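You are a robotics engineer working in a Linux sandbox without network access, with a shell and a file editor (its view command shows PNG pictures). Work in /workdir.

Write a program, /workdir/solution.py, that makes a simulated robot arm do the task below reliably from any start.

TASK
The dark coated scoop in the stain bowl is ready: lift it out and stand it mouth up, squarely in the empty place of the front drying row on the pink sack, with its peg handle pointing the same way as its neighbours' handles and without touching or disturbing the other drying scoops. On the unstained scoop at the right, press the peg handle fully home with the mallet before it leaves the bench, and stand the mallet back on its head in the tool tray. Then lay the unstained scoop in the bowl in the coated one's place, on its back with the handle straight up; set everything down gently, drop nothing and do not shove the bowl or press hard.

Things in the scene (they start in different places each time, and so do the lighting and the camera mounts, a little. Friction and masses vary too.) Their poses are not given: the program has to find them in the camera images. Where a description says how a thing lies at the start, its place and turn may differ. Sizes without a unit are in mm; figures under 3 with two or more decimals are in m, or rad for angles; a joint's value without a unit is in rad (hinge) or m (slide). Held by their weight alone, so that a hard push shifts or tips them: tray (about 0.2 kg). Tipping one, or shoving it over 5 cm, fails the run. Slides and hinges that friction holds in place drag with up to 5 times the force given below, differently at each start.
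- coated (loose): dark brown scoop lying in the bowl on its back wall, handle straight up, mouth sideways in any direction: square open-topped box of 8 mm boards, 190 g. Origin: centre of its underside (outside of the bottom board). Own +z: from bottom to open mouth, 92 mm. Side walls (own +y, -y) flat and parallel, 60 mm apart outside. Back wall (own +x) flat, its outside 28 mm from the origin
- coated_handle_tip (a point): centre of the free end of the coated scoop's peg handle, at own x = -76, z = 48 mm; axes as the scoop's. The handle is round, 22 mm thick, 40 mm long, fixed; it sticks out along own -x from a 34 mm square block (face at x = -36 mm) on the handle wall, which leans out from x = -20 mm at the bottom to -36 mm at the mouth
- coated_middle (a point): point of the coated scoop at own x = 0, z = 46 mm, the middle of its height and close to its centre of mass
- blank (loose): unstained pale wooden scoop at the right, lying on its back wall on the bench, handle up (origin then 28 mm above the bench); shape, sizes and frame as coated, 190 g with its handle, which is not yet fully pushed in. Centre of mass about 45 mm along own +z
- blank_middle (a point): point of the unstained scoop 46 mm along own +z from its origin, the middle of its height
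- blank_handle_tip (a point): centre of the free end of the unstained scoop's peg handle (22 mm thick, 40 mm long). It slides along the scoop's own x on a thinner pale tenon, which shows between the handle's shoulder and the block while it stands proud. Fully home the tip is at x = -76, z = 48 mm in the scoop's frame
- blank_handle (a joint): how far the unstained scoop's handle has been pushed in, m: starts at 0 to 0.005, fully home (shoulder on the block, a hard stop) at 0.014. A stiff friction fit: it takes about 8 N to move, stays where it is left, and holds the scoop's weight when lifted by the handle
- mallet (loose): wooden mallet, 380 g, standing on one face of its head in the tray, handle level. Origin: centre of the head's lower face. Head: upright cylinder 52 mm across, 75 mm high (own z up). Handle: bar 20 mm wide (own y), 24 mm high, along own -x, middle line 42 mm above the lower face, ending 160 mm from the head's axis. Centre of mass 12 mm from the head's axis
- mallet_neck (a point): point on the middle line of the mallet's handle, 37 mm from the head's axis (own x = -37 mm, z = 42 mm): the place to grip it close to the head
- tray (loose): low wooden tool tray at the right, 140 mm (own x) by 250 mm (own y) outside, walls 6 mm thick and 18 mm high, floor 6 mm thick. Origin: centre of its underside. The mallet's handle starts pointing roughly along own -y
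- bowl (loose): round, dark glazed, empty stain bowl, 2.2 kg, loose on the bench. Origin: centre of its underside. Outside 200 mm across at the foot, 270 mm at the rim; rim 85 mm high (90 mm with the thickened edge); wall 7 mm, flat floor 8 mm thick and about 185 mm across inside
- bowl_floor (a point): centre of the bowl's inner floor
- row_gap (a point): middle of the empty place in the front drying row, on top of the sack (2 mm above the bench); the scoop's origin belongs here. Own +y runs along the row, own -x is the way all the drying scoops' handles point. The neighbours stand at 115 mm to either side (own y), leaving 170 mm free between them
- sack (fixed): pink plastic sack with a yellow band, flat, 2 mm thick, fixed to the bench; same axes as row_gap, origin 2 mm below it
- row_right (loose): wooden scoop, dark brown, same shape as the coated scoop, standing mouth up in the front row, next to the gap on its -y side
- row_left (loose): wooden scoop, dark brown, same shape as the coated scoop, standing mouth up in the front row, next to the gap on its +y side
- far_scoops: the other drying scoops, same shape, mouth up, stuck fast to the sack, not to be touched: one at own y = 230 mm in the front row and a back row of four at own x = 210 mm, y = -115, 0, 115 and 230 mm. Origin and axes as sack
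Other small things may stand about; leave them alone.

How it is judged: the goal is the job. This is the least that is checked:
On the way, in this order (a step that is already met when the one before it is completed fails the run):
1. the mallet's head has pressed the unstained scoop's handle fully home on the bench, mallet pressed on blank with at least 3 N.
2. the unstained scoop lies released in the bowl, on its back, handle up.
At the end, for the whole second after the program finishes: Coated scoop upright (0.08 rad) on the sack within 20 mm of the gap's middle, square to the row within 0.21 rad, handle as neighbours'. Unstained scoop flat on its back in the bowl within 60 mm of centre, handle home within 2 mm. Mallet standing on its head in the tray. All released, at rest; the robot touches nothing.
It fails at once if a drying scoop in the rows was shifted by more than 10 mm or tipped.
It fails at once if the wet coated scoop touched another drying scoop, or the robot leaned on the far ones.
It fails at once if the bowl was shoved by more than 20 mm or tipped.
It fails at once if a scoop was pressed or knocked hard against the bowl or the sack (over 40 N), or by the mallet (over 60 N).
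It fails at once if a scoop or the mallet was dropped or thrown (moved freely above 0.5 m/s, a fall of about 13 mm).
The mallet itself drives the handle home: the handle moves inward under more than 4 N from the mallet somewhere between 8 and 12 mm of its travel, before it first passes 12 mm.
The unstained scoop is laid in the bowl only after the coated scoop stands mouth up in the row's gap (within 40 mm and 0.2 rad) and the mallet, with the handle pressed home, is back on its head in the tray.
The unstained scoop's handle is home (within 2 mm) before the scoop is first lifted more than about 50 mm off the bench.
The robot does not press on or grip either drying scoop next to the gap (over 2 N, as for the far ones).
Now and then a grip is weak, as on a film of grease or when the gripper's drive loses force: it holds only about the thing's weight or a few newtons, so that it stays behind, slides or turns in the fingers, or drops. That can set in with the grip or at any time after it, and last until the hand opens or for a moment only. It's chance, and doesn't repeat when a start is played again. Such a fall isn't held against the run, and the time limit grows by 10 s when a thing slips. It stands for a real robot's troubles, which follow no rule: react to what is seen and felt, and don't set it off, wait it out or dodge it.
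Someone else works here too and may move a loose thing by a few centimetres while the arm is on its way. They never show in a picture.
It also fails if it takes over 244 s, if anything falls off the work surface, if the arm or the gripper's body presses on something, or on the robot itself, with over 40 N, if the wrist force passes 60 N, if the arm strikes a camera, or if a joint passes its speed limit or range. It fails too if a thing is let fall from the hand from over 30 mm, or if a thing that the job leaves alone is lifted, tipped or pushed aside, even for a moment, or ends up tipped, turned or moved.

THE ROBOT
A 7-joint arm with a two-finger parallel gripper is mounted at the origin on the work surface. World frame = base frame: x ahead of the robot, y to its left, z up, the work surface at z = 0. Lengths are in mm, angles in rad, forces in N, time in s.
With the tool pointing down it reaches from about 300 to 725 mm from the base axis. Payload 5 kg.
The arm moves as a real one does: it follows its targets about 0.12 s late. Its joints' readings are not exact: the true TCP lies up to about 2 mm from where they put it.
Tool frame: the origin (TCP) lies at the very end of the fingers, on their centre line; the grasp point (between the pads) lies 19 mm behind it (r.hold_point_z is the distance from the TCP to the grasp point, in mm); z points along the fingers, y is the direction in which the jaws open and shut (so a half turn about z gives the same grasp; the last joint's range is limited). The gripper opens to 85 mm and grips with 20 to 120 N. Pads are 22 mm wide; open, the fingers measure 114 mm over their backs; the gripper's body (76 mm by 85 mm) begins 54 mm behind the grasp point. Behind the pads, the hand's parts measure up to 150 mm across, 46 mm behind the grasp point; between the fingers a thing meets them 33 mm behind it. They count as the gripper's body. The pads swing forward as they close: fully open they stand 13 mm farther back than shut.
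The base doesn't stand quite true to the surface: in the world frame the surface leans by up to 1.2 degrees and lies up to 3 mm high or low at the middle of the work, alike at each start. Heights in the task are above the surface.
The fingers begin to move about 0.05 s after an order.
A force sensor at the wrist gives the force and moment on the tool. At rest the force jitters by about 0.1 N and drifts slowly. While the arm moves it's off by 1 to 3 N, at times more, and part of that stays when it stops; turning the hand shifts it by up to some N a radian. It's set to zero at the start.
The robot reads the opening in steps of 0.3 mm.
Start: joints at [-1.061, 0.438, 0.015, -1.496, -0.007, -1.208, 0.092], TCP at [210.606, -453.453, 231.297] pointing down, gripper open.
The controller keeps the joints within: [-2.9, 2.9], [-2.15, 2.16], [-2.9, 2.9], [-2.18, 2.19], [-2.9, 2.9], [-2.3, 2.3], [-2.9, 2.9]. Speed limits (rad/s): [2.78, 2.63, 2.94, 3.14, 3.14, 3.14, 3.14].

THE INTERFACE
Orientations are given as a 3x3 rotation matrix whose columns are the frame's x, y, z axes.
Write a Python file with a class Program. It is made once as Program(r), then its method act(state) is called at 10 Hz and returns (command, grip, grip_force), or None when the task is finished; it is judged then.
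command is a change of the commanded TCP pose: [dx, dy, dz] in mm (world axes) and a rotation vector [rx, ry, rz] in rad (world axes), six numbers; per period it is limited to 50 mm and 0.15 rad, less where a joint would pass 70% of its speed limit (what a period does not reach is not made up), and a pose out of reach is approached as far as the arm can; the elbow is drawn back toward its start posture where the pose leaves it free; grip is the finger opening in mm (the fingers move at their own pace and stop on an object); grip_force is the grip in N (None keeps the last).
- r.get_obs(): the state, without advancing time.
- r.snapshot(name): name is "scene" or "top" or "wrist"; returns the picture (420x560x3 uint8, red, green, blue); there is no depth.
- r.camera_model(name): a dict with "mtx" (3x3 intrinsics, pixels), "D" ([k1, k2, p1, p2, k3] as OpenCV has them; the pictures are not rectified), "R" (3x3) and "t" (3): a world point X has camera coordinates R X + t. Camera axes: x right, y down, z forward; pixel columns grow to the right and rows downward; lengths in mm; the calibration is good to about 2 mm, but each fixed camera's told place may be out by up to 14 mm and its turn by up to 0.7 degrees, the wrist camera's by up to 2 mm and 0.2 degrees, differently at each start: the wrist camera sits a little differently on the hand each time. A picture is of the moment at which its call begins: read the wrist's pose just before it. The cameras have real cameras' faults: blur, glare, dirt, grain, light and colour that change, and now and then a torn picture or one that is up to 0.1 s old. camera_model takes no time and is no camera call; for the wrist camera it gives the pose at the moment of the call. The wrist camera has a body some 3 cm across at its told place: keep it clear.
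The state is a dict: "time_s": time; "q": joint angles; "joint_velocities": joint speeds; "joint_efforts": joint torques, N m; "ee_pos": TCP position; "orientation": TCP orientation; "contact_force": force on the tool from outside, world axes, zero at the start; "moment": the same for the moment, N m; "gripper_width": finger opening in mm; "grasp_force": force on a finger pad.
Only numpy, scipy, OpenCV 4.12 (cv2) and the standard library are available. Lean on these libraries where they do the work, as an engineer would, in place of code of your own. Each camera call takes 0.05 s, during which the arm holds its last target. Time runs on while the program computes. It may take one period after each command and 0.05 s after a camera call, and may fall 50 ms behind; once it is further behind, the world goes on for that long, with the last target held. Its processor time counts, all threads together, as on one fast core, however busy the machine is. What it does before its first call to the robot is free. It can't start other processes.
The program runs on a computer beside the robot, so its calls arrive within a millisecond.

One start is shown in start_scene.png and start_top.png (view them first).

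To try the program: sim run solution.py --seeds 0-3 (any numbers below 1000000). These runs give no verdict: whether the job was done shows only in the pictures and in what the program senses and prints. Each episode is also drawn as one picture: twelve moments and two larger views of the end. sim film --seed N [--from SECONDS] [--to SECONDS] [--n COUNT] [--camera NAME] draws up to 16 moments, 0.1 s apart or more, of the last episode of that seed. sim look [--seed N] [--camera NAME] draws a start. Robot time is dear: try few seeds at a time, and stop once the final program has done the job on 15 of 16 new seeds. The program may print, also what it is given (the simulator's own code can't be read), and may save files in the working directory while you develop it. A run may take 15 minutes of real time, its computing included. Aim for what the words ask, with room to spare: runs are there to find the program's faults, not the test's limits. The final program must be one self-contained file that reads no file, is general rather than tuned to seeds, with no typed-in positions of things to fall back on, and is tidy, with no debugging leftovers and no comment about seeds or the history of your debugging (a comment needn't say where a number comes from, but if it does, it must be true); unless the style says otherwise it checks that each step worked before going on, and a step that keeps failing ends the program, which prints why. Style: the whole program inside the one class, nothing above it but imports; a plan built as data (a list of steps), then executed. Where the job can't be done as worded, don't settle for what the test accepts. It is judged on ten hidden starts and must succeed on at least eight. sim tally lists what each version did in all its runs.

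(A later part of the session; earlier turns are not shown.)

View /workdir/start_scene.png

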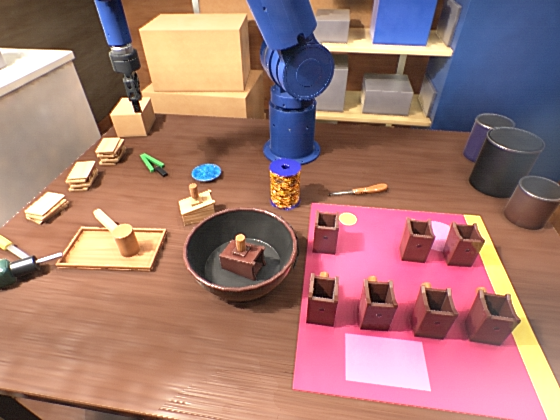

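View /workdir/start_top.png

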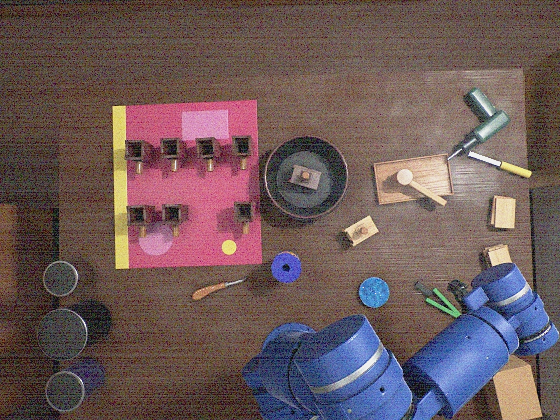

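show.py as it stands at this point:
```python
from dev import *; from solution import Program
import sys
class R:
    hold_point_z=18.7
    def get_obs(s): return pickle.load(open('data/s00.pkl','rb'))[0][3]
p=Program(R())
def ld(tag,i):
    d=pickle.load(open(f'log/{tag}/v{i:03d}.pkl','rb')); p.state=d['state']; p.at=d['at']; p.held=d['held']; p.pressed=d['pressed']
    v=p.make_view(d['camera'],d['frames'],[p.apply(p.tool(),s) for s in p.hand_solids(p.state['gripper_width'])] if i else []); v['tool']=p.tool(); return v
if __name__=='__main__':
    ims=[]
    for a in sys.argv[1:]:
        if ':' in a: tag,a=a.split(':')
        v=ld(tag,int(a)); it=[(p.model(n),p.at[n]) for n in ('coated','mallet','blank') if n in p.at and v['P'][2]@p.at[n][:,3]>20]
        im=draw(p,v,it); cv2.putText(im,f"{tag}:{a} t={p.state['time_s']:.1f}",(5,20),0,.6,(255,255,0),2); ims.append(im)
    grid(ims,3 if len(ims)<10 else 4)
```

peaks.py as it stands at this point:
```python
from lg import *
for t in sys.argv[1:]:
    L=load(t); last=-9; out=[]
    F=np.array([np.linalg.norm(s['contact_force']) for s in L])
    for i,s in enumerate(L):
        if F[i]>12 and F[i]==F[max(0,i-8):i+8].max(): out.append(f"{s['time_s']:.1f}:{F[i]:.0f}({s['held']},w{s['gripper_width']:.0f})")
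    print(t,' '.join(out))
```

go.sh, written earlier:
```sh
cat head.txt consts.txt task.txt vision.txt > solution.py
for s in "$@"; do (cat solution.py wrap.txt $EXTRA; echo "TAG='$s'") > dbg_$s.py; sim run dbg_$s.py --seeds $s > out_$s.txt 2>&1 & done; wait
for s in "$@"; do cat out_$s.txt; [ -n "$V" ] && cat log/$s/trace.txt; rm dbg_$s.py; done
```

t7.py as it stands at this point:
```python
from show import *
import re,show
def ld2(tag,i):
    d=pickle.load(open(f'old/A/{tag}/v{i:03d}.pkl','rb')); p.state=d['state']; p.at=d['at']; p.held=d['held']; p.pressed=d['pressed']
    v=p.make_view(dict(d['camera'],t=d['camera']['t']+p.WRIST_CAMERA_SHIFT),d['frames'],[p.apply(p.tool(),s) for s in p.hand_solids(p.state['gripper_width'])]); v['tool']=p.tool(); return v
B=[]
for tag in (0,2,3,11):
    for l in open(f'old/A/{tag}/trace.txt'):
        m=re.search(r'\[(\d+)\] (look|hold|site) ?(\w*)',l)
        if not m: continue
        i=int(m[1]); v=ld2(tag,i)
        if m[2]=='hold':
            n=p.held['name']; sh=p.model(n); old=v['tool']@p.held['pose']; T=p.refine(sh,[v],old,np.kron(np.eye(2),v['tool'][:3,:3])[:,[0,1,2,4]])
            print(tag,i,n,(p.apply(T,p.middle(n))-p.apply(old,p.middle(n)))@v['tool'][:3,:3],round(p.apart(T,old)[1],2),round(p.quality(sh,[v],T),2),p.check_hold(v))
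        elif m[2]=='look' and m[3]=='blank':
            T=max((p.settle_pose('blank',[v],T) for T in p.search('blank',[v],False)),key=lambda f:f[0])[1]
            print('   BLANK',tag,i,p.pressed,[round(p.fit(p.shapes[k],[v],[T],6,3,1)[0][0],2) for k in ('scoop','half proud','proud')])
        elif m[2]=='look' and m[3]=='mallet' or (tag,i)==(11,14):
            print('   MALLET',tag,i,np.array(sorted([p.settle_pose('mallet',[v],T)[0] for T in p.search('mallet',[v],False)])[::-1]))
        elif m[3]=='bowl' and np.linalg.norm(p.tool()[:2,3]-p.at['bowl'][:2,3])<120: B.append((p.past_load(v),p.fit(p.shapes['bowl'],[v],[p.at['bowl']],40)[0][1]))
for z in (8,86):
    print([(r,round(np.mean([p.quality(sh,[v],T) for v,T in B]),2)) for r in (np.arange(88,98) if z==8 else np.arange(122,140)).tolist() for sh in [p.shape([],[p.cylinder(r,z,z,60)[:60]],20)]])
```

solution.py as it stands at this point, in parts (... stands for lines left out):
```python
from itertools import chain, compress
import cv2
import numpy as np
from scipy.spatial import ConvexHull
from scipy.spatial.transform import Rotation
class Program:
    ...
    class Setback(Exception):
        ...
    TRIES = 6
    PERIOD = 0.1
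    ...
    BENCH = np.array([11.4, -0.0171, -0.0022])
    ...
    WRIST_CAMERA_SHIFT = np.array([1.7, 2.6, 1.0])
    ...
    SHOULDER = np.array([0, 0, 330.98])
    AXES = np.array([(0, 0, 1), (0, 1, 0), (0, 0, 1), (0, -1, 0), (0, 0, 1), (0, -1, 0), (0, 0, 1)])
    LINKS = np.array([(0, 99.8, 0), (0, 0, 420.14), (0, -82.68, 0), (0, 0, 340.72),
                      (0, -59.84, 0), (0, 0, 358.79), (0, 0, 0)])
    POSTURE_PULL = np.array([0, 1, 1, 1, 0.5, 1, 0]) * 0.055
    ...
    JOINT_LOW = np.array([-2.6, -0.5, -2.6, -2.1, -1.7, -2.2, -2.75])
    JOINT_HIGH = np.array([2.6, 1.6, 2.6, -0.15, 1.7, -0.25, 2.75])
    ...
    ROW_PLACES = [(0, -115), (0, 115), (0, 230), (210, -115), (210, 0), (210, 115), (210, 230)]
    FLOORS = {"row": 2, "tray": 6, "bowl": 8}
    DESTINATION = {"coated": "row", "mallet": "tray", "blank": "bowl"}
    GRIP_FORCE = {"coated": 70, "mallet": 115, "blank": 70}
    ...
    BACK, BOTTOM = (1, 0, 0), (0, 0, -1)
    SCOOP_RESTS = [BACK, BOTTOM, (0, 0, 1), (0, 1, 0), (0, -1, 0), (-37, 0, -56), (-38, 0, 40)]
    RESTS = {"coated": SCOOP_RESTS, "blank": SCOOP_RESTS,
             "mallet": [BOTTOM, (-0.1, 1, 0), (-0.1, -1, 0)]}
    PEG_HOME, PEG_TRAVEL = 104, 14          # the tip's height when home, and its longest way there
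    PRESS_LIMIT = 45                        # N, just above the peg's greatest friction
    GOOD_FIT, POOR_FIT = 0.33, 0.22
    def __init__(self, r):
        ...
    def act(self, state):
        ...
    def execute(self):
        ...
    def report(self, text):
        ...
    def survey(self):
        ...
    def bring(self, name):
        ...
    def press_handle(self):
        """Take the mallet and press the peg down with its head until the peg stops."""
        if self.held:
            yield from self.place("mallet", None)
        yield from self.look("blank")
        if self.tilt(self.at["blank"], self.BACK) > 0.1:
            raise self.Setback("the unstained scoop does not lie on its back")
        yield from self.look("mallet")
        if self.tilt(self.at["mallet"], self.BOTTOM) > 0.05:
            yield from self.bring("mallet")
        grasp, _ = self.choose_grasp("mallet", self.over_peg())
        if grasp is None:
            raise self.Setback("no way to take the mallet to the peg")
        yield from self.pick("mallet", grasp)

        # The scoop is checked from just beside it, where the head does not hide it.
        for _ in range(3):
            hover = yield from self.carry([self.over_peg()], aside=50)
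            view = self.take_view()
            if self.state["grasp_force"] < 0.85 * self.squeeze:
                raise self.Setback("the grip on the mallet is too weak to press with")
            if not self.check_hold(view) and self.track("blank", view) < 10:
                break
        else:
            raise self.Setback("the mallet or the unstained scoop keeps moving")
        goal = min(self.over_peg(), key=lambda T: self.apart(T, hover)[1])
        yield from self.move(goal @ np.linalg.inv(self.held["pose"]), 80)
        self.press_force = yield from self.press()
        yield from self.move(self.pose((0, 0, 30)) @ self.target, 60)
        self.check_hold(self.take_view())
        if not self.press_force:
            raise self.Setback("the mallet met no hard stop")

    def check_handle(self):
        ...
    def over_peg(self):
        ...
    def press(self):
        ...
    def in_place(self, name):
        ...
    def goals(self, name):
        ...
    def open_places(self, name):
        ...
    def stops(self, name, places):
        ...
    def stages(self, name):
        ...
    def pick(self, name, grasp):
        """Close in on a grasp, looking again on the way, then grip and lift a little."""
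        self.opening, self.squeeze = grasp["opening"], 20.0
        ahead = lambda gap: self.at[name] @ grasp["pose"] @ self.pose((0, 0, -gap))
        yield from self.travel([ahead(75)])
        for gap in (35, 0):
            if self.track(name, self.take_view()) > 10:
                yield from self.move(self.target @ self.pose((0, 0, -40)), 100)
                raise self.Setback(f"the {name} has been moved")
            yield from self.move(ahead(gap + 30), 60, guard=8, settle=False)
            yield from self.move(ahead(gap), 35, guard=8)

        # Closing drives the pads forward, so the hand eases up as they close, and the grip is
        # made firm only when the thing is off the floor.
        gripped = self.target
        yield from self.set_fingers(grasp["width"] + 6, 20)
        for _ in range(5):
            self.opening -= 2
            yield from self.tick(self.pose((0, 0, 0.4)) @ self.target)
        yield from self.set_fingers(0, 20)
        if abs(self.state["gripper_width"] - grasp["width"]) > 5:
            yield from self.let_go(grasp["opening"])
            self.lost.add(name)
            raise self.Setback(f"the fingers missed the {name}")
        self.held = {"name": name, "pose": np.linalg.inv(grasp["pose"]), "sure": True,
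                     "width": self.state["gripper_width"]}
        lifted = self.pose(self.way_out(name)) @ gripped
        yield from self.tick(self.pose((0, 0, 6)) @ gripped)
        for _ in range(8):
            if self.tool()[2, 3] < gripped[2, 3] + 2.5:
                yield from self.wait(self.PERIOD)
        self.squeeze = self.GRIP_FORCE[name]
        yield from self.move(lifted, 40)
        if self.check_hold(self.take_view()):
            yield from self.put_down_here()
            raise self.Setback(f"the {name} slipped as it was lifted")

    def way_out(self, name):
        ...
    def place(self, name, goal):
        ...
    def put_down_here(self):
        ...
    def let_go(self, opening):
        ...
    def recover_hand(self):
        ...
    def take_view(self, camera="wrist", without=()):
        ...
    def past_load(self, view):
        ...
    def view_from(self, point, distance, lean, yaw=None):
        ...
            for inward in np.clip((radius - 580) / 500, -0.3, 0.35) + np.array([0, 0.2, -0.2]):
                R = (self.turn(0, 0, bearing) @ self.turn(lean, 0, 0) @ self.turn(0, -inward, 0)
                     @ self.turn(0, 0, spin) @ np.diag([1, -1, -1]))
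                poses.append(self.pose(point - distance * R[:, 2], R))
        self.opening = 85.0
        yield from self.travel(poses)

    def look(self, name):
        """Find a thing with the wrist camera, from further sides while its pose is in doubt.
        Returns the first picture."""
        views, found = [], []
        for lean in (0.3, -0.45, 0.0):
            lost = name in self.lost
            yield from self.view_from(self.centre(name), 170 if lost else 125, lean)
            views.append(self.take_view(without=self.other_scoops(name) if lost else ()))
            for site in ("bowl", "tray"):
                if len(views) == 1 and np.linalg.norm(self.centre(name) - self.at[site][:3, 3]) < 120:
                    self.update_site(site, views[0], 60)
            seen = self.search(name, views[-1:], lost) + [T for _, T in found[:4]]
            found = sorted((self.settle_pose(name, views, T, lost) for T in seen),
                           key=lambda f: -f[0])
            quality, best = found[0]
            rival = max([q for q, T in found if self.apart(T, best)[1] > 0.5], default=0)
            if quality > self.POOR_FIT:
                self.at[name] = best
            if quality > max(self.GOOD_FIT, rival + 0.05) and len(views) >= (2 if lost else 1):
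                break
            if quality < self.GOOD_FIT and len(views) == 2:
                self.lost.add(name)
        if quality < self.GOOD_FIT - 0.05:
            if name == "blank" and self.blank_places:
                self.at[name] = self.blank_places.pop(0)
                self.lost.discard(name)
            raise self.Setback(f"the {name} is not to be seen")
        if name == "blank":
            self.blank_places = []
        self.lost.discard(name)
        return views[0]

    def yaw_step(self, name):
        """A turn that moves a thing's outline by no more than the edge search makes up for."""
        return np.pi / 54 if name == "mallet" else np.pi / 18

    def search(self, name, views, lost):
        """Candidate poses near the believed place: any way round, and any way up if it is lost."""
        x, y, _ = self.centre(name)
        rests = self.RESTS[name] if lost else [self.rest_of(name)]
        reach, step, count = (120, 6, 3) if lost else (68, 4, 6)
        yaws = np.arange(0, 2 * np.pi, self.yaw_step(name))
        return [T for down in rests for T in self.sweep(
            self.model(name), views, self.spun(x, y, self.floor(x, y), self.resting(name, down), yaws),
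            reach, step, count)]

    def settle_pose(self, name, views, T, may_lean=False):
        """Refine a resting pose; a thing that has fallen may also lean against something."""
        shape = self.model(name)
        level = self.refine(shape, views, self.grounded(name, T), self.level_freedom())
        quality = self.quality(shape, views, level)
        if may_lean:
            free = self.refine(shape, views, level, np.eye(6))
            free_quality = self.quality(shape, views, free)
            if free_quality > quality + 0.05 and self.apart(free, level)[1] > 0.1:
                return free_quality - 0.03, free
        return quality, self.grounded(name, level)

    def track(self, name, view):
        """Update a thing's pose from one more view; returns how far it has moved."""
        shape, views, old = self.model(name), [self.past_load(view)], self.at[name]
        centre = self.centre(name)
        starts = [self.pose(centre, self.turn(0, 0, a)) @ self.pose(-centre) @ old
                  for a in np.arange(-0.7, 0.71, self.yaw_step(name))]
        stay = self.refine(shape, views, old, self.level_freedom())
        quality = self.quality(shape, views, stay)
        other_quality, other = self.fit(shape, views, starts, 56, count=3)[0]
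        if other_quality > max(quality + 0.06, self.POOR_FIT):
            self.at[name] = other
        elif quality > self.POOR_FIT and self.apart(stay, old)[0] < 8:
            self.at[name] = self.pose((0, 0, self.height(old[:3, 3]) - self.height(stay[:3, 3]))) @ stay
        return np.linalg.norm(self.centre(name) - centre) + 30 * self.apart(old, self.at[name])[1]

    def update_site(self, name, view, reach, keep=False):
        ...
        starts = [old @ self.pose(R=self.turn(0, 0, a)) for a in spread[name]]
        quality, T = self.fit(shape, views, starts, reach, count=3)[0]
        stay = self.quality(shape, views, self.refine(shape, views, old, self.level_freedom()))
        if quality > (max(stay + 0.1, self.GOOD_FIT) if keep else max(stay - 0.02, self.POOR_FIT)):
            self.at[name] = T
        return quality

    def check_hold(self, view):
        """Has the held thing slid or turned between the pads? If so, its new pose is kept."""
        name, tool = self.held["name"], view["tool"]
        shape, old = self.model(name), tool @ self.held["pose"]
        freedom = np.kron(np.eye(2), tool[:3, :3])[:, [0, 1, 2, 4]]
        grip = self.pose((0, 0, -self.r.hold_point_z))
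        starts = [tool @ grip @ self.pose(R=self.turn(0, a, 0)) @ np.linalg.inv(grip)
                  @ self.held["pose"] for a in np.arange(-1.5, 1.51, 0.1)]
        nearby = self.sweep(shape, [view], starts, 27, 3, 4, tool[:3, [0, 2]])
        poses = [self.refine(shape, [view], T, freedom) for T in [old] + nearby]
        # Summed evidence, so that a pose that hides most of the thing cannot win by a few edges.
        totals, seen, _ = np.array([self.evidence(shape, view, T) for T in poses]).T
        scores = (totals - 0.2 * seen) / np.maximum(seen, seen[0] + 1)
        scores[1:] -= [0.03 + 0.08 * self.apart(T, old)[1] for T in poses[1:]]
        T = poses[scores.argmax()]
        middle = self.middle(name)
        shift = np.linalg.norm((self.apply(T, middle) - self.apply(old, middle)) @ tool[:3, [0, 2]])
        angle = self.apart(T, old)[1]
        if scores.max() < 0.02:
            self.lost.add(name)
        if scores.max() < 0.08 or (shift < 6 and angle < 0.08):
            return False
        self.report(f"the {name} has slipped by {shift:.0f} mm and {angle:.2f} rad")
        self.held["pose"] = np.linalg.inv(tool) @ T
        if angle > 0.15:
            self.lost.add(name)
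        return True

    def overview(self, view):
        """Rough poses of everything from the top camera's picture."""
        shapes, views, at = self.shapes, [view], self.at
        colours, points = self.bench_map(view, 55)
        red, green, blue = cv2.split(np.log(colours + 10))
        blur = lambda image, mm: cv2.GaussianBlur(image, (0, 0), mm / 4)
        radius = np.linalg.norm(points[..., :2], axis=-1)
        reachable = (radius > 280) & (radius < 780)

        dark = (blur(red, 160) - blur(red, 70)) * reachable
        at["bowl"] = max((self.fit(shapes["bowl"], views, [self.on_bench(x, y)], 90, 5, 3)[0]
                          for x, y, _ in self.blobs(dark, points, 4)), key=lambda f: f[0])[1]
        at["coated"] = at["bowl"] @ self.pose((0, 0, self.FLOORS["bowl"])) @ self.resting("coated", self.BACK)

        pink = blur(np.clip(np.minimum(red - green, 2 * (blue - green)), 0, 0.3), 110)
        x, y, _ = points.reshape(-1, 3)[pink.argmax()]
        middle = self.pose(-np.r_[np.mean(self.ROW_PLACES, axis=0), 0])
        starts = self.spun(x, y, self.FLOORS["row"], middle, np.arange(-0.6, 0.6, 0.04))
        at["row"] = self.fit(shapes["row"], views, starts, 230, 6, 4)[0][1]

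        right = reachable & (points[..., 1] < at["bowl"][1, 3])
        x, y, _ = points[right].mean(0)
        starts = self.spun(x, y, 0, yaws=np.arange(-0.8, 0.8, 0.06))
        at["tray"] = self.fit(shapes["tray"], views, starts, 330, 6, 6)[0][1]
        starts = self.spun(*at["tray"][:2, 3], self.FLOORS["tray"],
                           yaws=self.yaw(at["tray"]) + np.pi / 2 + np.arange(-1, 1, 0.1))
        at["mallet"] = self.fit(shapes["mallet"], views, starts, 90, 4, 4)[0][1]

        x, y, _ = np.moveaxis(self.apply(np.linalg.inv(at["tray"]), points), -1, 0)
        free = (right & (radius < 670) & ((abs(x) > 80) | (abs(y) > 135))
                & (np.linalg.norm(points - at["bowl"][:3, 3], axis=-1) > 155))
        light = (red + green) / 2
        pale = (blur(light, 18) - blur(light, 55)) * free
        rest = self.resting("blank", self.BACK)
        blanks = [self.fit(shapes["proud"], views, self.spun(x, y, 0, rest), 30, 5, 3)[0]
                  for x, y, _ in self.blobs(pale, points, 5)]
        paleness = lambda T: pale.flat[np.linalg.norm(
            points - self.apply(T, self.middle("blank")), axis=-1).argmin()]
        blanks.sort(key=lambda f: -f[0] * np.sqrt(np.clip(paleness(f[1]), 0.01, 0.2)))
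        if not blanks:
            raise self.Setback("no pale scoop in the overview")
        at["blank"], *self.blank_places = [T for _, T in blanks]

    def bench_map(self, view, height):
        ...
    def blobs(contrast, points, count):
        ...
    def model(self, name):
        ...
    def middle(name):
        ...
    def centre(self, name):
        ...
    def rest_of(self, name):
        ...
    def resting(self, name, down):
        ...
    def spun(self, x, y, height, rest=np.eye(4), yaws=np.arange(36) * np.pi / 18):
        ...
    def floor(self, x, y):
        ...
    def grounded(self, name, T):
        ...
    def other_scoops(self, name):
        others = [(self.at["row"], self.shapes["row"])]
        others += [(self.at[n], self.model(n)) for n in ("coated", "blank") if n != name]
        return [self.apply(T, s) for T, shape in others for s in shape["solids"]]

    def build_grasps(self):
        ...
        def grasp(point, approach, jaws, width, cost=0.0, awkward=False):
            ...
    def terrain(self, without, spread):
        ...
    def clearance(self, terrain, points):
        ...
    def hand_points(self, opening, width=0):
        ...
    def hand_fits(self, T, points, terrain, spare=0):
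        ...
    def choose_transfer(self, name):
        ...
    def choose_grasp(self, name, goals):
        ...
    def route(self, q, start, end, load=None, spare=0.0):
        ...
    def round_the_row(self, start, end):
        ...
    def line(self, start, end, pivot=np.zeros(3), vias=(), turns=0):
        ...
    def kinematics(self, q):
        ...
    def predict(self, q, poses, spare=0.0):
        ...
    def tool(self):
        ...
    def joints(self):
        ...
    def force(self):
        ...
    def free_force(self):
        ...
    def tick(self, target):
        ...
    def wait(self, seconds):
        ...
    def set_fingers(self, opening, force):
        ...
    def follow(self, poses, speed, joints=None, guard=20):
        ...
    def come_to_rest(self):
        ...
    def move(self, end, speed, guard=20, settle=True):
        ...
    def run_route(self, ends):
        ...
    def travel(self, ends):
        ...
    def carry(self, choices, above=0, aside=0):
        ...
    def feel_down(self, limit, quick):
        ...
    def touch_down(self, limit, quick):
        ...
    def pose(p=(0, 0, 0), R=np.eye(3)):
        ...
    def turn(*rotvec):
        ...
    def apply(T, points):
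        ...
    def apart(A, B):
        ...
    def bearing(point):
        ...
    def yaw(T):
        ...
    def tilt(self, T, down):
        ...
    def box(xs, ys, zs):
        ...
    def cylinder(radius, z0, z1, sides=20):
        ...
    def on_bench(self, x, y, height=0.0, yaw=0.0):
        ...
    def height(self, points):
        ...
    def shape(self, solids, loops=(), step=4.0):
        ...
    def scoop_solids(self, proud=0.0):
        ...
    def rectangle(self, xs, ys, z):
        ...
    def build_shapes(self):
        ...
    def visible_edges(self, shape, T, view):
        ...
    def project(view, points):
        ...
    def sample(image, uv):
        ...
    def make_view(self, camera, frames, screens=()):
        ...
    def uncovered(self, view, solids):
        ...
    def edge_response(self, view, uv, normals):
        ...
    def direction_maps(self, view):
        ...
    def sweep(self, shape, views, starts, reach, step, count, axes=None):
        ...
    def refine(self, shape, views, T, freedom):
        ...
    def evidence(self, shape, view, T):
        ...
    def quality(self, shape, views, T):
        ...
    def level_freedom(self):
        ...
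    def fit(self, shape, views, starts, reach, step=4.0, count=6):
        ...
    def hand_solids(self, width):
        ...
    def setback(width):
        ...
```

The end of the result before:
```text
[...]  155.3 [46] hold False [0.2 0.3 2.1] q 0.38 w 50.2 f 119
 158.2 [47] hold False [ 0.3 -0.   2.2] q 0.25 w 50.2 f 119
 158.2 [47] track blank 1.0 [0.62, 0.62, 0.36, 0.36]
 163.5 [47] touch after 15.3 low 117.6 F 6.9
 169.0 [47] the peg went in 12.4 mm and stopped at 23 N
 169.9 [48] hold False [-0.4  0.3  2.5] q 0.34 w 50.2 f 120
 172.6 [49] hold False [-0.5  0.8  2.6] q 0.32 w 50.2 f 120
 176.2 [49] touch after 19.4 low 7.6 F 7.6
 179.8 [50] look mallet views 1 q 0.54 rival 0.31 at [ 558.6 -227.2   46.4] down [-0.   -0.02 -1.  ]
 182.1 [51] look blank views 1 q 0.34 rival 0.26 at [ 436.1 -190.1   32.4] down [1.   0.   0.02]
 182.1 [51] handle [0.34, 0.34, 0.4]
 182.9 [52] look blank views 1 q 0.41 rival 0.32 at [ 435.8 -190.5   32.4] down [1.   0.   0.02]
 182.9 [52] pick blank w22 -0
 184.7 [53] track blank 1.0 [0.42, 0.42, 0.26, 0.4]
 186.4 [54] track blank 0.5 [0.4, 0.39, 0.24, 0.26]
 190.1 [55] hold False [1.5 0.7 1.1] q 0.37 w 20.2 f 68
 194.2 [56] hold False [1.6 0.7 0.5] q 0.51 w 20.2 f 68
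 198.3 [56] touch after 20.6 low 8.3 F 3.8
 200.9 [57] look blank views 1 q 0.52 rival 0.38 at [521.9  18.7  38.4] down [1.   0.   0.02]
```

```bash
cd /workdir; python3 show.py 6:33 34 35 36 1:36 11:26; cp -r log old/C
```

View /workdir/m.png

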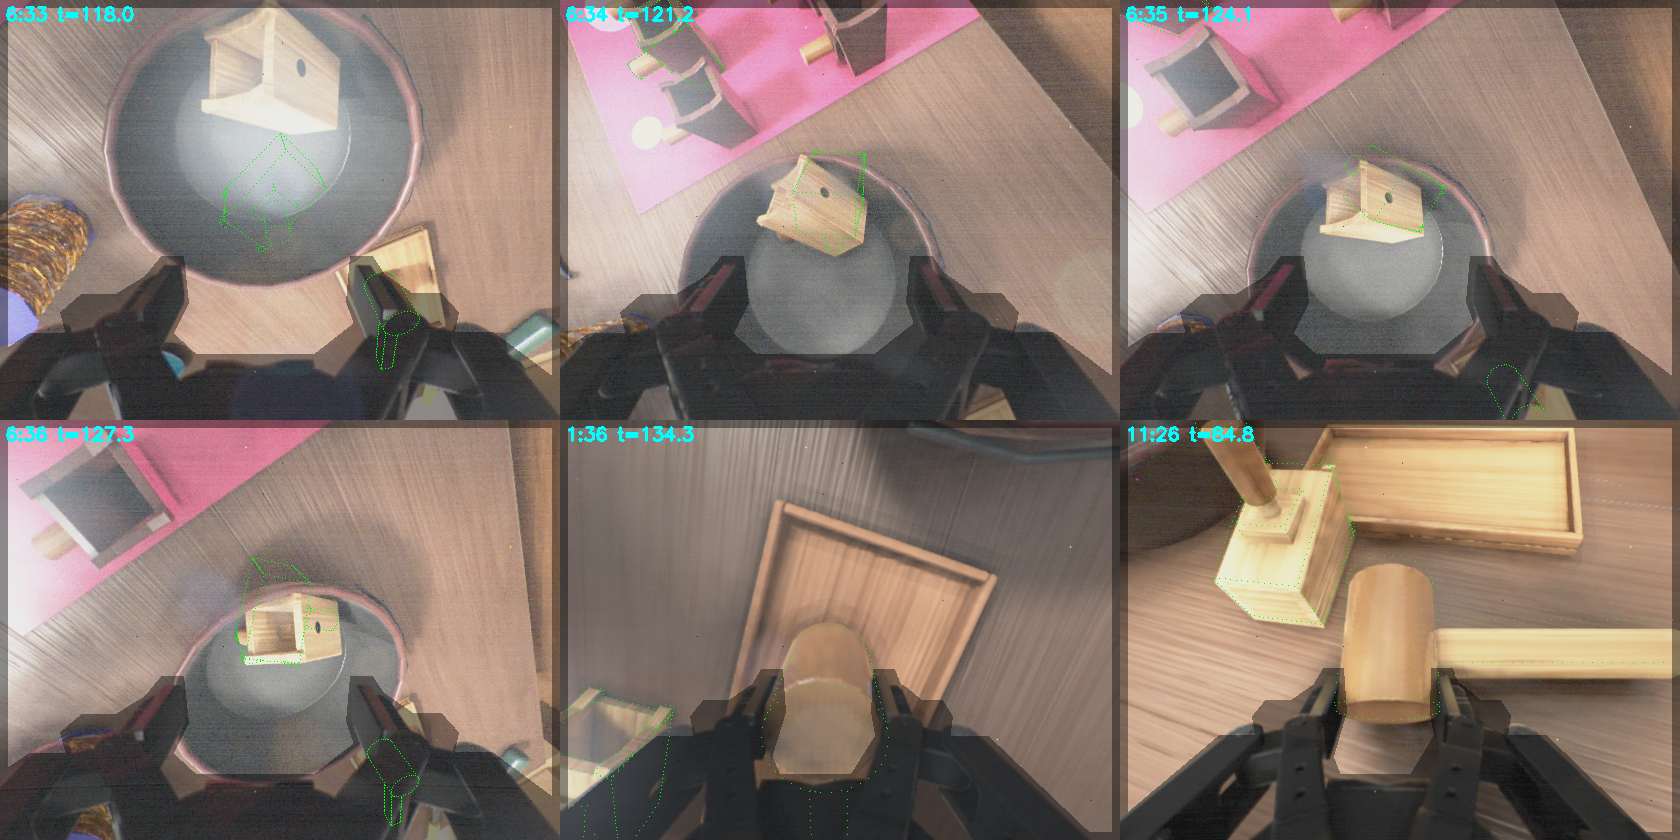

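```bash
cd /workdir; python3 - <<'E'
s=open('task.txt').read()
def between(s,a,b,new):
    i=s.index(a); j=s.index(b,i); return s[:i]+new+s[j:]
s=between(s,"    def look(","    def yaw_step(",'''    def look(self, name):
        """Find a thing with the wrist camera, from further sides while its pose is in doubt.
        Returns the first picture."""
        views, found = [], []
        for lean in (0.3, -0.45, 0.0):
            lost = name in self.lost
            yield from self.view_from(self.centre(name), 170 if lost else 125, lean)
            views.append(self.take_view(without=self.other_scoops(name) if lost else ()))
            for site in ("bowl", "tray"):
                if len(views) == 1 and np.linalg.norm(self.centre(name) - self.at[site][:3, 3]) < 120:
                    self.update_site(site, views[0], 60)
            found = self.rank(name, views, self.search(name, views[-1], lost), found, lost)
            if lost and len(views) > 1 and found[0][0] < self.GOOD_FIT + 0.05:
                found = self.rank(name, views, self.search_leaning(name, views), found, lost)
            quality, best = found[0]
            rival = max([q for q, T in found if self.apart(T, best)[1] > 0.5], default=0)
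            if quality > self.GOOD_FIT - 0.04:
                self.at[name] = best
            if quality > max(self.GOOD_FIT, rival + 0.05) and len(views) >= (2 if lost else 1):
                break
            if quality < self.GOOD_FIT and len(views) == 2:
                self.lost.add(name)
        if quality <= self.GOOD_FIT - 0.04:
            if name == "blank" and self.blank_places:
                self.at[name] = self.blank_places.pop(0)
                self.lost.discard(name)
            raise self.Setback(f"the {name} is not to be seen")
        if name == "blank":
            self.blank_places = []
        self.lost.discard(name)
        return views[0]

    def rank(self, name, views, poses, earlier, may_lean):
        """New and earlier candidates refined in all views, as (quality, pose), the best first.
        One that sits where another scoop is known to be is that scoop, and counts for nothing."""
        taken = np.array([solid.mean(0) for solid in self.other_scoops(name)])
        found = []
        for T in poses + [T for _, T in earlier[:4]]:
            quality, T = self.settle_pose(name, views, T, may_lean)
            nearest = np.linalg.norm(taken - self.apply(T, self.middle(name)), axis=1).min()
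            found.append((quality * (nearest > 30), T))
        return sorted(found, key=lambda f: -f[0])

''')
s=between(s,"    def search(","    def track(",'''    def search(self, name, view, lost):
        """Candidate poses near the believed place: any way round, and any way up if it is lost."""
        x, y, _ = self.centre(name)
        reach, step, count = (132, 6, 3) if lost else (68, 4, 6)
        yaws = np.arange(0, 2 * np.pi, self.yaw_step(name))
        poses = []
        for down in self.RESTS[name] if lost else [self.rest_of(name)]:
            starts = self.spun(x, y, self.floor(x, y), self.resting(name, down), yaws)
            poses += self.sweep(self.model(name), [view], starts, reach, step, count)
        return poses

    def search_leaning(self, name, views):
        """Candidate poses of any attitude, for a thing that has come to lean against another."""
        shape, (x, y, _) = self.model(name), self.centre(name)
        middle = self.on_bench(x, y, self.floor(x, y) + 48)
        attitudes = Rotation.random(1000, random_state=len(views)).as_matrix()
        starts = [middle @ self.pose(R=R) @ self.pose(-self.middle(name)) for R in attitudes]
        view = min(views, key=lambda v: np.linalg.norm(v["eye"][:2] - (x, y)))
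        poses = self.sweep(shape, [view], starts, 96, 8, 40)
        for keep in (12, 5):
            poses = [self.refine(shape, [view], T, np.eye(6)) for T in poses]
            poses = sorted(poses, key=lambda T: -self.quality(shape, [view], T))[:keep]
        # One picture leaves the distance open; the others settle it.
        along = lambda T: [self.pose((T[:3, 3] - view["eye"]) * share) @ T
                           for share in np.arange(-0.1, 0.1, 0.01)]
        return [max(along(T), key=lambda U: self.quality(shape, views, U)) for T in poses]

    def settle_pose(self, name, views, T, may_lean):
        """Refine a pose as a resting one, or as a leaning one if that fits clearly better."""
        shape, options = self.model(name), []
        if min(self.tilt(T, down) for down in self.RESTS[name]) < 0.01:
            T = self.refine(shape, views, self.grounded(name, T), self.level_freedom())
            options.append((self.quality(shape, views, T), self.grounded(name, T)))
        if may_lean or not options:
            free = self.refine(shape, views, T, np.eye(6))
            if not options or self.apart(free, T)[1] > 0.1:
                options.append((self.quality(shape, views, free) - 0.04, free))
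        return max(options, key=lambda option: option[0])

''')
s=s.replace('''    def check_hold(self, view):
        """Has the held thing slid or turned between the pads? If so, its new pose is kept."""''','''    def check_hold(self, view, pushed=False):
        """How far the held thing has slid or turned between the pads; its new pose is kept.
        Unless it was `pushed` from below, it is unlikely to have slid upward."""''')
s=between(s,"        scores[1:] -= [0.03","    def overview(",'''        middle = self.middle(name)
        shifts = np.array([self.apply(T, middle) - self.apply(old, middle) for T in poses])
        angles = np.array([self.apart(T, old)[1] for T in poses])
        scores[1:] -= (0.04 + 0.08 * angles + 0.1 * (shifts[:, 2] > 4) * (not pushed))[1:]
        best = scores.argmax()
        shift, angle = np.linalg.norm(shifts[best] @ tool[:3, [0, 2]]), angles[best]
        if scores[best] < 0.02 or angle > 0.15:
            self.lost.add(name)
        if scores[best] < 0.08 or (shift < 6 and angle < 0.08):
            return 0.0
        self.report(f"the {name} has slipped by {shift:.0f} mm and {angle:.2f} rad")
        self.held["pose"] = np.linalg.inv(tool) @ poses[best]
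        return max(shift, 60 * angle)

''')
s=s.replace('''        if self.check_hold(self.take_view()):
            yield from self.put_down_here()''','''        if self.check_hold(self.take_view()) > 9:
            yield from self.put_down_here()''')
s=s.replace('''        self.check_hold(self.take_view())
        if not self.press_force''','''        self.check_hold(self.take_view(), pushed=True)
        if not self.press_force''').replace('''            self.check_hold(self.take_view())
            self.lost''','''            self.check_hold(self.take_view(), pushed=True)
            self.lost''')
s=s.replace('''        return [self.apply(T, s) for T, shape in others for s in shape["solids"]]''','''        return [self.apply(T, s) for T, shape in others for s in shape["solids"]]''')
open('task.txt','w').write(s)
w=open('wrap.txt').read()
w=w.replace("def check_hold(s, view):","def check_hold(s, view, **k):").replace("super().check_hold(view)","super().check_hold(view, **k)")
w=between(w,"    def settle_pose","    def look(","    def rank(s, *a):\n        s.sp = super().rank(*a); return s.sp\n")
open('wrap.txt','w').write(w)
E
cat head.txt consts.txt task.txt vision.txt > solution.py
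cat > t9.py <<'E'
from show import *
import re,glob
def ld2(dr,i,shift=0,lost=None):
    d=pickle.load(open(f'{dr}/v{i:03d}.pkl','rb')); p.state=d['state']; p.at=d['at']; p.held=d['held']; p.pressed=d['pressed']
    v=p.make_view(dict(d['camera'],t=d['camera']['t']+shift*p.WRIST_CAMERA_SHIFT),d['frames'],[p.apply(p.tool(),s) for s in p.hand_solids(p.state['gripper_width'])]); v['tool']=p.tool(); return v
if sys.argv[1]=='hold':
  p.report=lambda t:0
  for dr in sorted(glob.glob('old/*/*')):
    if dr.split('/')[1]!='A' and dr.split('/')[2] in '0 2 3'.split() or dr in('old/C/4','old/C/5'): continue
    out=[]
    for l in open(dr+'/trace.txt'):
        m=re.search(r'\[(\d+)\] hold',l)
        if m:
            v=ld2(dr,int(m[1]),dr[4]=='A'); n=p.held['name']; p.lost=set(); r=p.check_hold(v); out.append(f"{m[1]}{n[0]}:{r:.0f}{'L'*len(p.lost)}" if r or p.lost else '.')
    print(dr,*out)
else:
  ims=[]
  for idx in ((33,34),(33,34,35),(36,37),(36,37,38)):
    V=[ld2('old/C/6',i) for i in idx]; ld2('old/C/6',33); t=time.time()
    f=p.rank('blank',V,p.search_leaning('blank',V),[],True); print(idx,round(time.time()-t,1),[round(q,2) for q,_ in f],p.apply(f[0][1],p.middle('blank')),-f[0][1][2,:3])
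    ims.append(draw(p,V[0],[(p.model('blank'),f[0][1])])); p.at['blank']=f[0][1]
    p.target=p.tool()
    try: g,goal=p.choose_transfer('blank'); print(g['width'],g['pose'][:3,2],goal[2])
    except p.Setback as e: print(e)
  grid(ims,2)
E
export OMP_NUM_THREADS=1; python3 t9.py hold & python3 t9.py lean; wait
```

View /workdir/m.png

```text
(33, 34) 3.9 [np.float64(0.27), np.float64(0.23), np.float64(0.22), np.float64(0.19), np.float64(0.15)] [555.5    5.24  42.58] [-0.77 -0.07  0.63]
60 [-0.5   0.    0.87] [ -0.     0.02  -1.   100.39]
(33, 34, 35) 4.3 [np.float64(0.38), np.float64(0.3), np.float64(0.17), np.float64(0.14), np.float64(0.1)] [627.46  29.07  61.3 ] [-0.61 -0.53  0.59]
no way to take the blank as it lies
(36, 37) 4.2 [np.float64(0.18), np.float64(0.17), np.float64(0.14), np.float64(0.14), np.float64(0.11)] [636.73  21.05  63.89] [-0.32 -0.45  0.83]
no way to take the blank as it lies
(36, 37, 38) 3.8 [np.float64(0.3), np.float64(0.17), np.float64(0.16), np.float64(0.16), np.float64(0.09)] [624.39  30.55  58.57] [-0.7   0.58  0.42]
no way to take the blank as it lies
old/A/0 . . . . . 18m:10 19m:10 20m:9 21m:10 22m:10
old/A/11 . . . . . . . . . .
old/A/2 . . . 11c:6 . . . . . . . . . . . . .
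old/A/3 . . . . . . . . . . .
old/B/1 . 6c:0L . . .
old/B/11 . . . . . . . . .
old/B/4 . . 10c:8 . . . . . . . . . .
old/B/5 . . . . . . . . . . . .
old/B/6 . . . . . . . . . .
old/C/1 . 6c:0L . . . . . . . . . . . . . .
old/C/11 . . . . 26m:7 33m:6 . 41m:7 . . . . . . .
old/C/6 . . . . . . . . . . .
```

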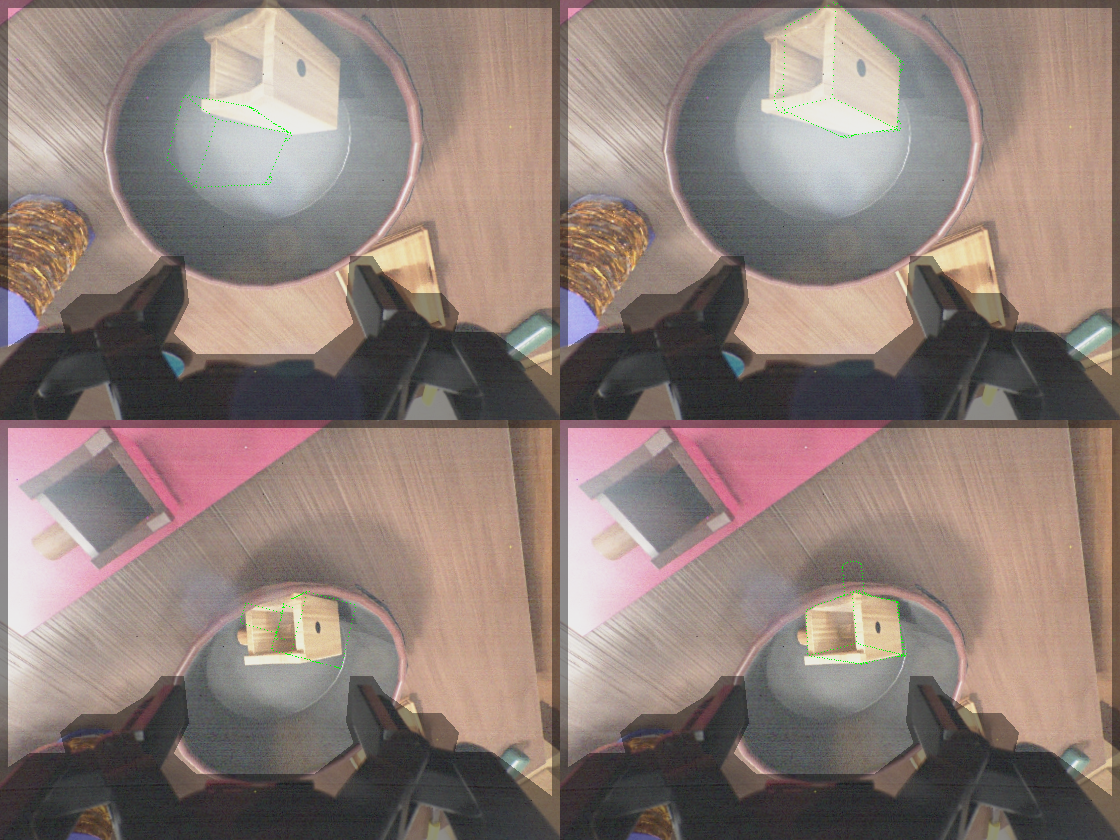

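```bash
cd /workdir; python3 - <<'E'
s=open('task.txt').read()
def between(s,a,b,new):
    i=s.index(a); j=s.index(b,i); return s[:i]+new+s[j:]
s=between(s,"        poses = self.sweep(shape, [view], starts, 96, 8, 40)","        # One picture leaves",'''
        def best(poses, count):
            poses = [self.refine(shape, [view], T, np.eye(6)) for T in poses]
            return sorted(poses, key=lambda T: -self.quality(shape, [view], T))[:count]

        # A box fits nearly as well when quarter-turned, so those attitudes are tried too.
        quarter_turns = [self.pose(self.middle(name), R) @ self.pose(-self.middle(name))
                         for R in Rotation.create_group("O").as_matrix()]
        rough = best(self.sweep(shape, [view], starts, 96, 8, 30), 3)
        poses = best(best([T @ Q for T in rough for Q in quarter_turns], 10), 5)
''')
open('task.txt','w').write(s)
E
cat head.txt consts.txt task.txt vision.txt > solution.py; OMP_NUM_THREADS=1 python3 t9.py lean
```

View /workdir/m.png

```text
(33, 34) 3.9 [np.float64(0.26), np.float64(0.23), np.float64(0.22), np.float64(0.17), np.float64(0.16)] [555.7    5.21  43.71] [-0.77 -0.07  0.63]
60 [-0.5   0.    0.87] [ -0.     0.02  -1.   100.39]
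(33, 34, 35) 4.8 [np.float64(0.16), np.float64(0.15), np.float64(0.14), np.float64(0.1), np.float64(0.08)] [657.29  28.19  45.37] [-0.66  0.02  0.75]
no way to take the blank as it lies
(36, 37) 4.7 [np.float64(0.19), np.float64(0.18), np.float64(0.17), np.float64(0.14), np.float64(0.11)] [554.99 -12.53  84.69] [-0.55  0.8  -0.23]
63 [ 0.    0.71 -0.71] [-0.01 -0.01  1.    9.61]
(36, 37, 38) 4.8 [np.float64(0.16), np.float64(0.16), np.float64(0.15), np.float64(0.13), np.float64(0.09)] [557.32   0.27  50.35] [ 0.23 -0.94  0.24]
63 [ 0. -1.  0.] [-0.02  1.   -0.   39.81]
```

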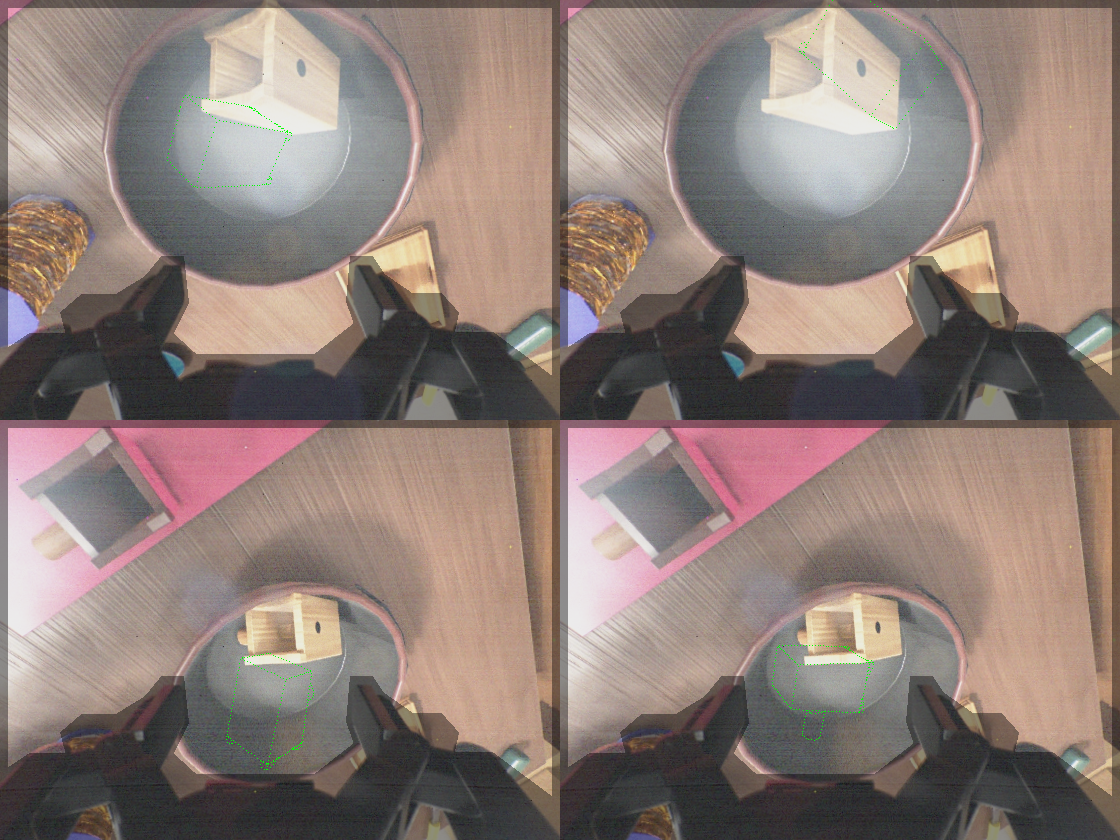

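```bash
cd /workdir; python3 - <<'E'
s=open('task.txt').read()
def between(s,a,b,new):
    i=s.index(a); j=s.index(b,i); return s[:i]+new+s[j:]
s=between(s,"    def search_leaning(","    def settle_pose(","")
s=between(s,"            if lost and len(views) > 1 and found","            quality, best = found[0]","")
s=s.replace('''        views, found = [], []
''','''        views, found = [], []
        enough = self.GOOD_FIT + (0.02 if name in self.lost else -0.04)
''').replace("if quality > self.GOOD_FIT - 0.04:","if quality > enough:").replace("if quality <= self.GOOD_FIT - 0.04:","if quality <= enough:")
s=s.replace("if quality > max(self.GOOD_FIT, rival + 0.05) and","if quality > max(enough + 0.04, rival + 0.05) and")
open('task.txt','w').write(s)
E
bash go.sh 100 101 102 103; bash go.sh 104 105 106 107;  python3 peaks.py 100 101 102 103 104 105 106 107
```

```text
seed 100: ran (125.09 s, 5.19 s of it while the program computed)
  peaks (forces smoothed over 0.04 s; joint_speed as a share of its limit): {'wrist_N': 19.92, 'joint_speed': 0.44}
  printed:
       5.9 s  done: survey the bench
      64.7 s  done: stand the coated scoop in the gap
      91.8 s  the peg went in 9.8 mm and stopped at 22 N
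      92.8 s  done: press the handle with the mallet
     102.3 s  done: stand the mallet in the tray
     104.7 s  done: see that the handle is home
     123.5 s  done: lay the unstained scoop in the bowl
seed 100 drawn, picture: /workdir/pics/film_45_100.png
1 run
seed 101: ran (141.12 s, 10.37 s of it while the program computed)
  peaks (forces smoothed over 0.04 s; joint_speed as a share of its limit): {'wrist_N': 21.34, 'joint_speed': 0.44}
  printed:
       6.1 s  done: survey the bench
      51.7 s  done: stand the coated scoop in the gap
      64.1 s  setback (press the handle with the mallet): the blank is not to be seen
      72.5 s  setback (press the handle with the mallet): the blank is not to be seen
     105.6 s  the peg went in 9.9 mm and stopped at 23 N
     106.5 s  done: press the handle with the mallet
     116.2 s  done: stand the mallet in the tray
     118.3 s  done: see that the handle is home
     139.5 s  done: lay the unstained scoop in the bowl
seed 101 drawn, picture: /workdir/pics/film_43_101.png
1 run
seed 102: ran (133.54 s, 5.79 s of it while the program computed)
  peaks (forces smoothed over 0.04 s; joint_speed as a share of its limit): {'wrist_N': 21.33, 'joint_speed': 0.46}; upsets: ['blank was moved 26 mm at 2.0 s']
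  printed:
       6.2 s  done: survey the bench
      69.4 s  done: stand the coated scoop in the gap
      98.0 s  the peg went in 10.4 mm and stopped at 24 N
      98.9 s  done: press the handle with the mallet
     109.4 s  done: stand the mallet in the tray
     111.9 s  done: see that the handle is home
     131.9 s  done: lay the unstained scoop in the bowl
seed 102 drawn, picture: /workdir/pics/film_44_102.png
1 run
seed 103: ran (144.65 s, 8.85 s of it while the program computed)
  peaks (forces smoothed over 0.04 s; joint_speed as a share of its limit): {'wrist_N': 20.9, 'joint_speed': 0.47}; upsets: ['blank was moved 18 mm at 2.3 s']
  printed:
       5.9 s  done: survey the bench
      15.6 s  the coated has slipped by 12 mm and 0.02 rad
      20.4 s  setback (stand the coated scoop in the gap): the coated slipped as it was lifted
      83.2 s  done: stand the coated scoop in the gap
     111.7 s  the peg went in 13.1 mm and stopped at 24 N
     112.6 s  done: press the handle with the mallet
     122.3 s  done: stand the mallet in the tray
     124.3 s  done: see that the handle is home
     142.8 s  done: lay the unstained scoop in the bowl
seed 103 drawn, picture: /workdir/pics/film_46_103.png
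1 run
seed 104: ran (120.55 s, 21.4 s of it while the program computed)
  peaks (forces smoothed over 0.04 s; joint_speed as a share of its limit): {'wrist_N': 14.8, 'joint_speed': 0.47}
  printed:
       6.3 s  done: survey the bench
      38.0 s  the coated has slipped by 18 mm and 0.05 rad
      72.2 s  done: stand the coated scoop in the gap
      80.4 s  setback (press the handle with the mallet): the blank is not to be seen
      89.3 s  setback (press the handle with the mallet): the blank is not to be seen
      96.5 s  setback (press the handle with the mallet): the blank is not to be seen
     105.7 s  setback (press the handle with the mallet): the blank is not to be seen
     113.2 s  setback (press the handle with the mallet): the unstained scoop does not lie on its back
     118.8 s  giving up, could not press the handle with the mallet: the unstained scoop does not lie on its back
seed 104 drawn, picture: /workdir/pics/film_50_104.png
1 run
seed 105: ran (119.76 s, 5.16 s of it while the program computed)
  peaks (forces smoothed over 0.04 s; joint_speed as a share of its limit): {'wrist_N': 19.5, 'joint_speed': 0.46}; upsets: ['blank was moved 29 mm at 54.6 s']
  printed:
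       6.4 s  done: survey the bench
      51.5 s  done: stand the coated scoop in the gap
      70.3 s  the mallet has slipped by 26 mm and 0.01 rad
      84.6 s  the peg went in 12.4 mm and stopped at 22 N
      85.5 s  done: press the handle with the mallet
      96.8 s  done: stand the mallet in the tray
      99.0 s  done: see that the handle is home
     118.1 s  done: lay the unstained scoop in the bowl
seed 105 drawn, picture: /workdir/pics/film_47_105.png
1 run
seed 106: ran (127.02 s, 6.12 s of it while the program computed)
  peaks (forces smoothed over 0.04 s; joint_speed as a share of its limit): {'wrist_N': 20.55, 'joint_speed': 0.47}
  printed:
       7.1 s  done: survey the bench
      63.9 s  done: stand the coated scoop in the gap
      92.4 s  the peg went in 13.7 mm and stopped at 24 N
      93.3 s  done: press the handle with the mallet
     103.8 s  done: stand the mallet in the tray
     106.1 s  done: see that the handle is home
     125.4 s  done: lay the unstained scoop in the bowl
seed 106 drawn, picture: /workdir/pics/film_49_106.png
1 run
seed 107: ran (110.96 s, 5.61 s of it while the program computed)
  peaks (forces smoothed over 0.04 s; joint_speed as a share of its limit): {'wrist_N': 19.42, 'joint_speed': 0.42}
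  printed:
       6.6 s  done: survey the bench
      51.6 s  done: stand the coated scoop in the gap
      78.3 s  the peg went in 10.7 mm and stopped at 22 N
      79.4 s  done: press the handle with the mallet
      88.0 s  done: stand the mallet in the tray
      90.3 s  done: see that the handle is home
     109.3 s  done: lay the unstained scoop in the bowl
seed 107 drawn, picture: /workdir/pics/film_48_107.png
1 run
100 51.3:13(None,w60) 91.8:20(mallet,w50)
101 105.7:21(mallet,w50)
102 98.1:22(mallet,w50) 119.4:16(None,w21)
103 96.8:13(None,w52) 111.8:21(mallet,w50)
104 23.4:15(coated,w20) 43.7:12(coated,w58)
105 84.6:19(mallet,w49) 106.0:14(None,w21)
106 41.6:16(coated,w59) 51.1:12(None,w60) 92.4:21(mallet,w50)
107 37.5:12(None,w60) 78.4:20(mallet,w50)
```

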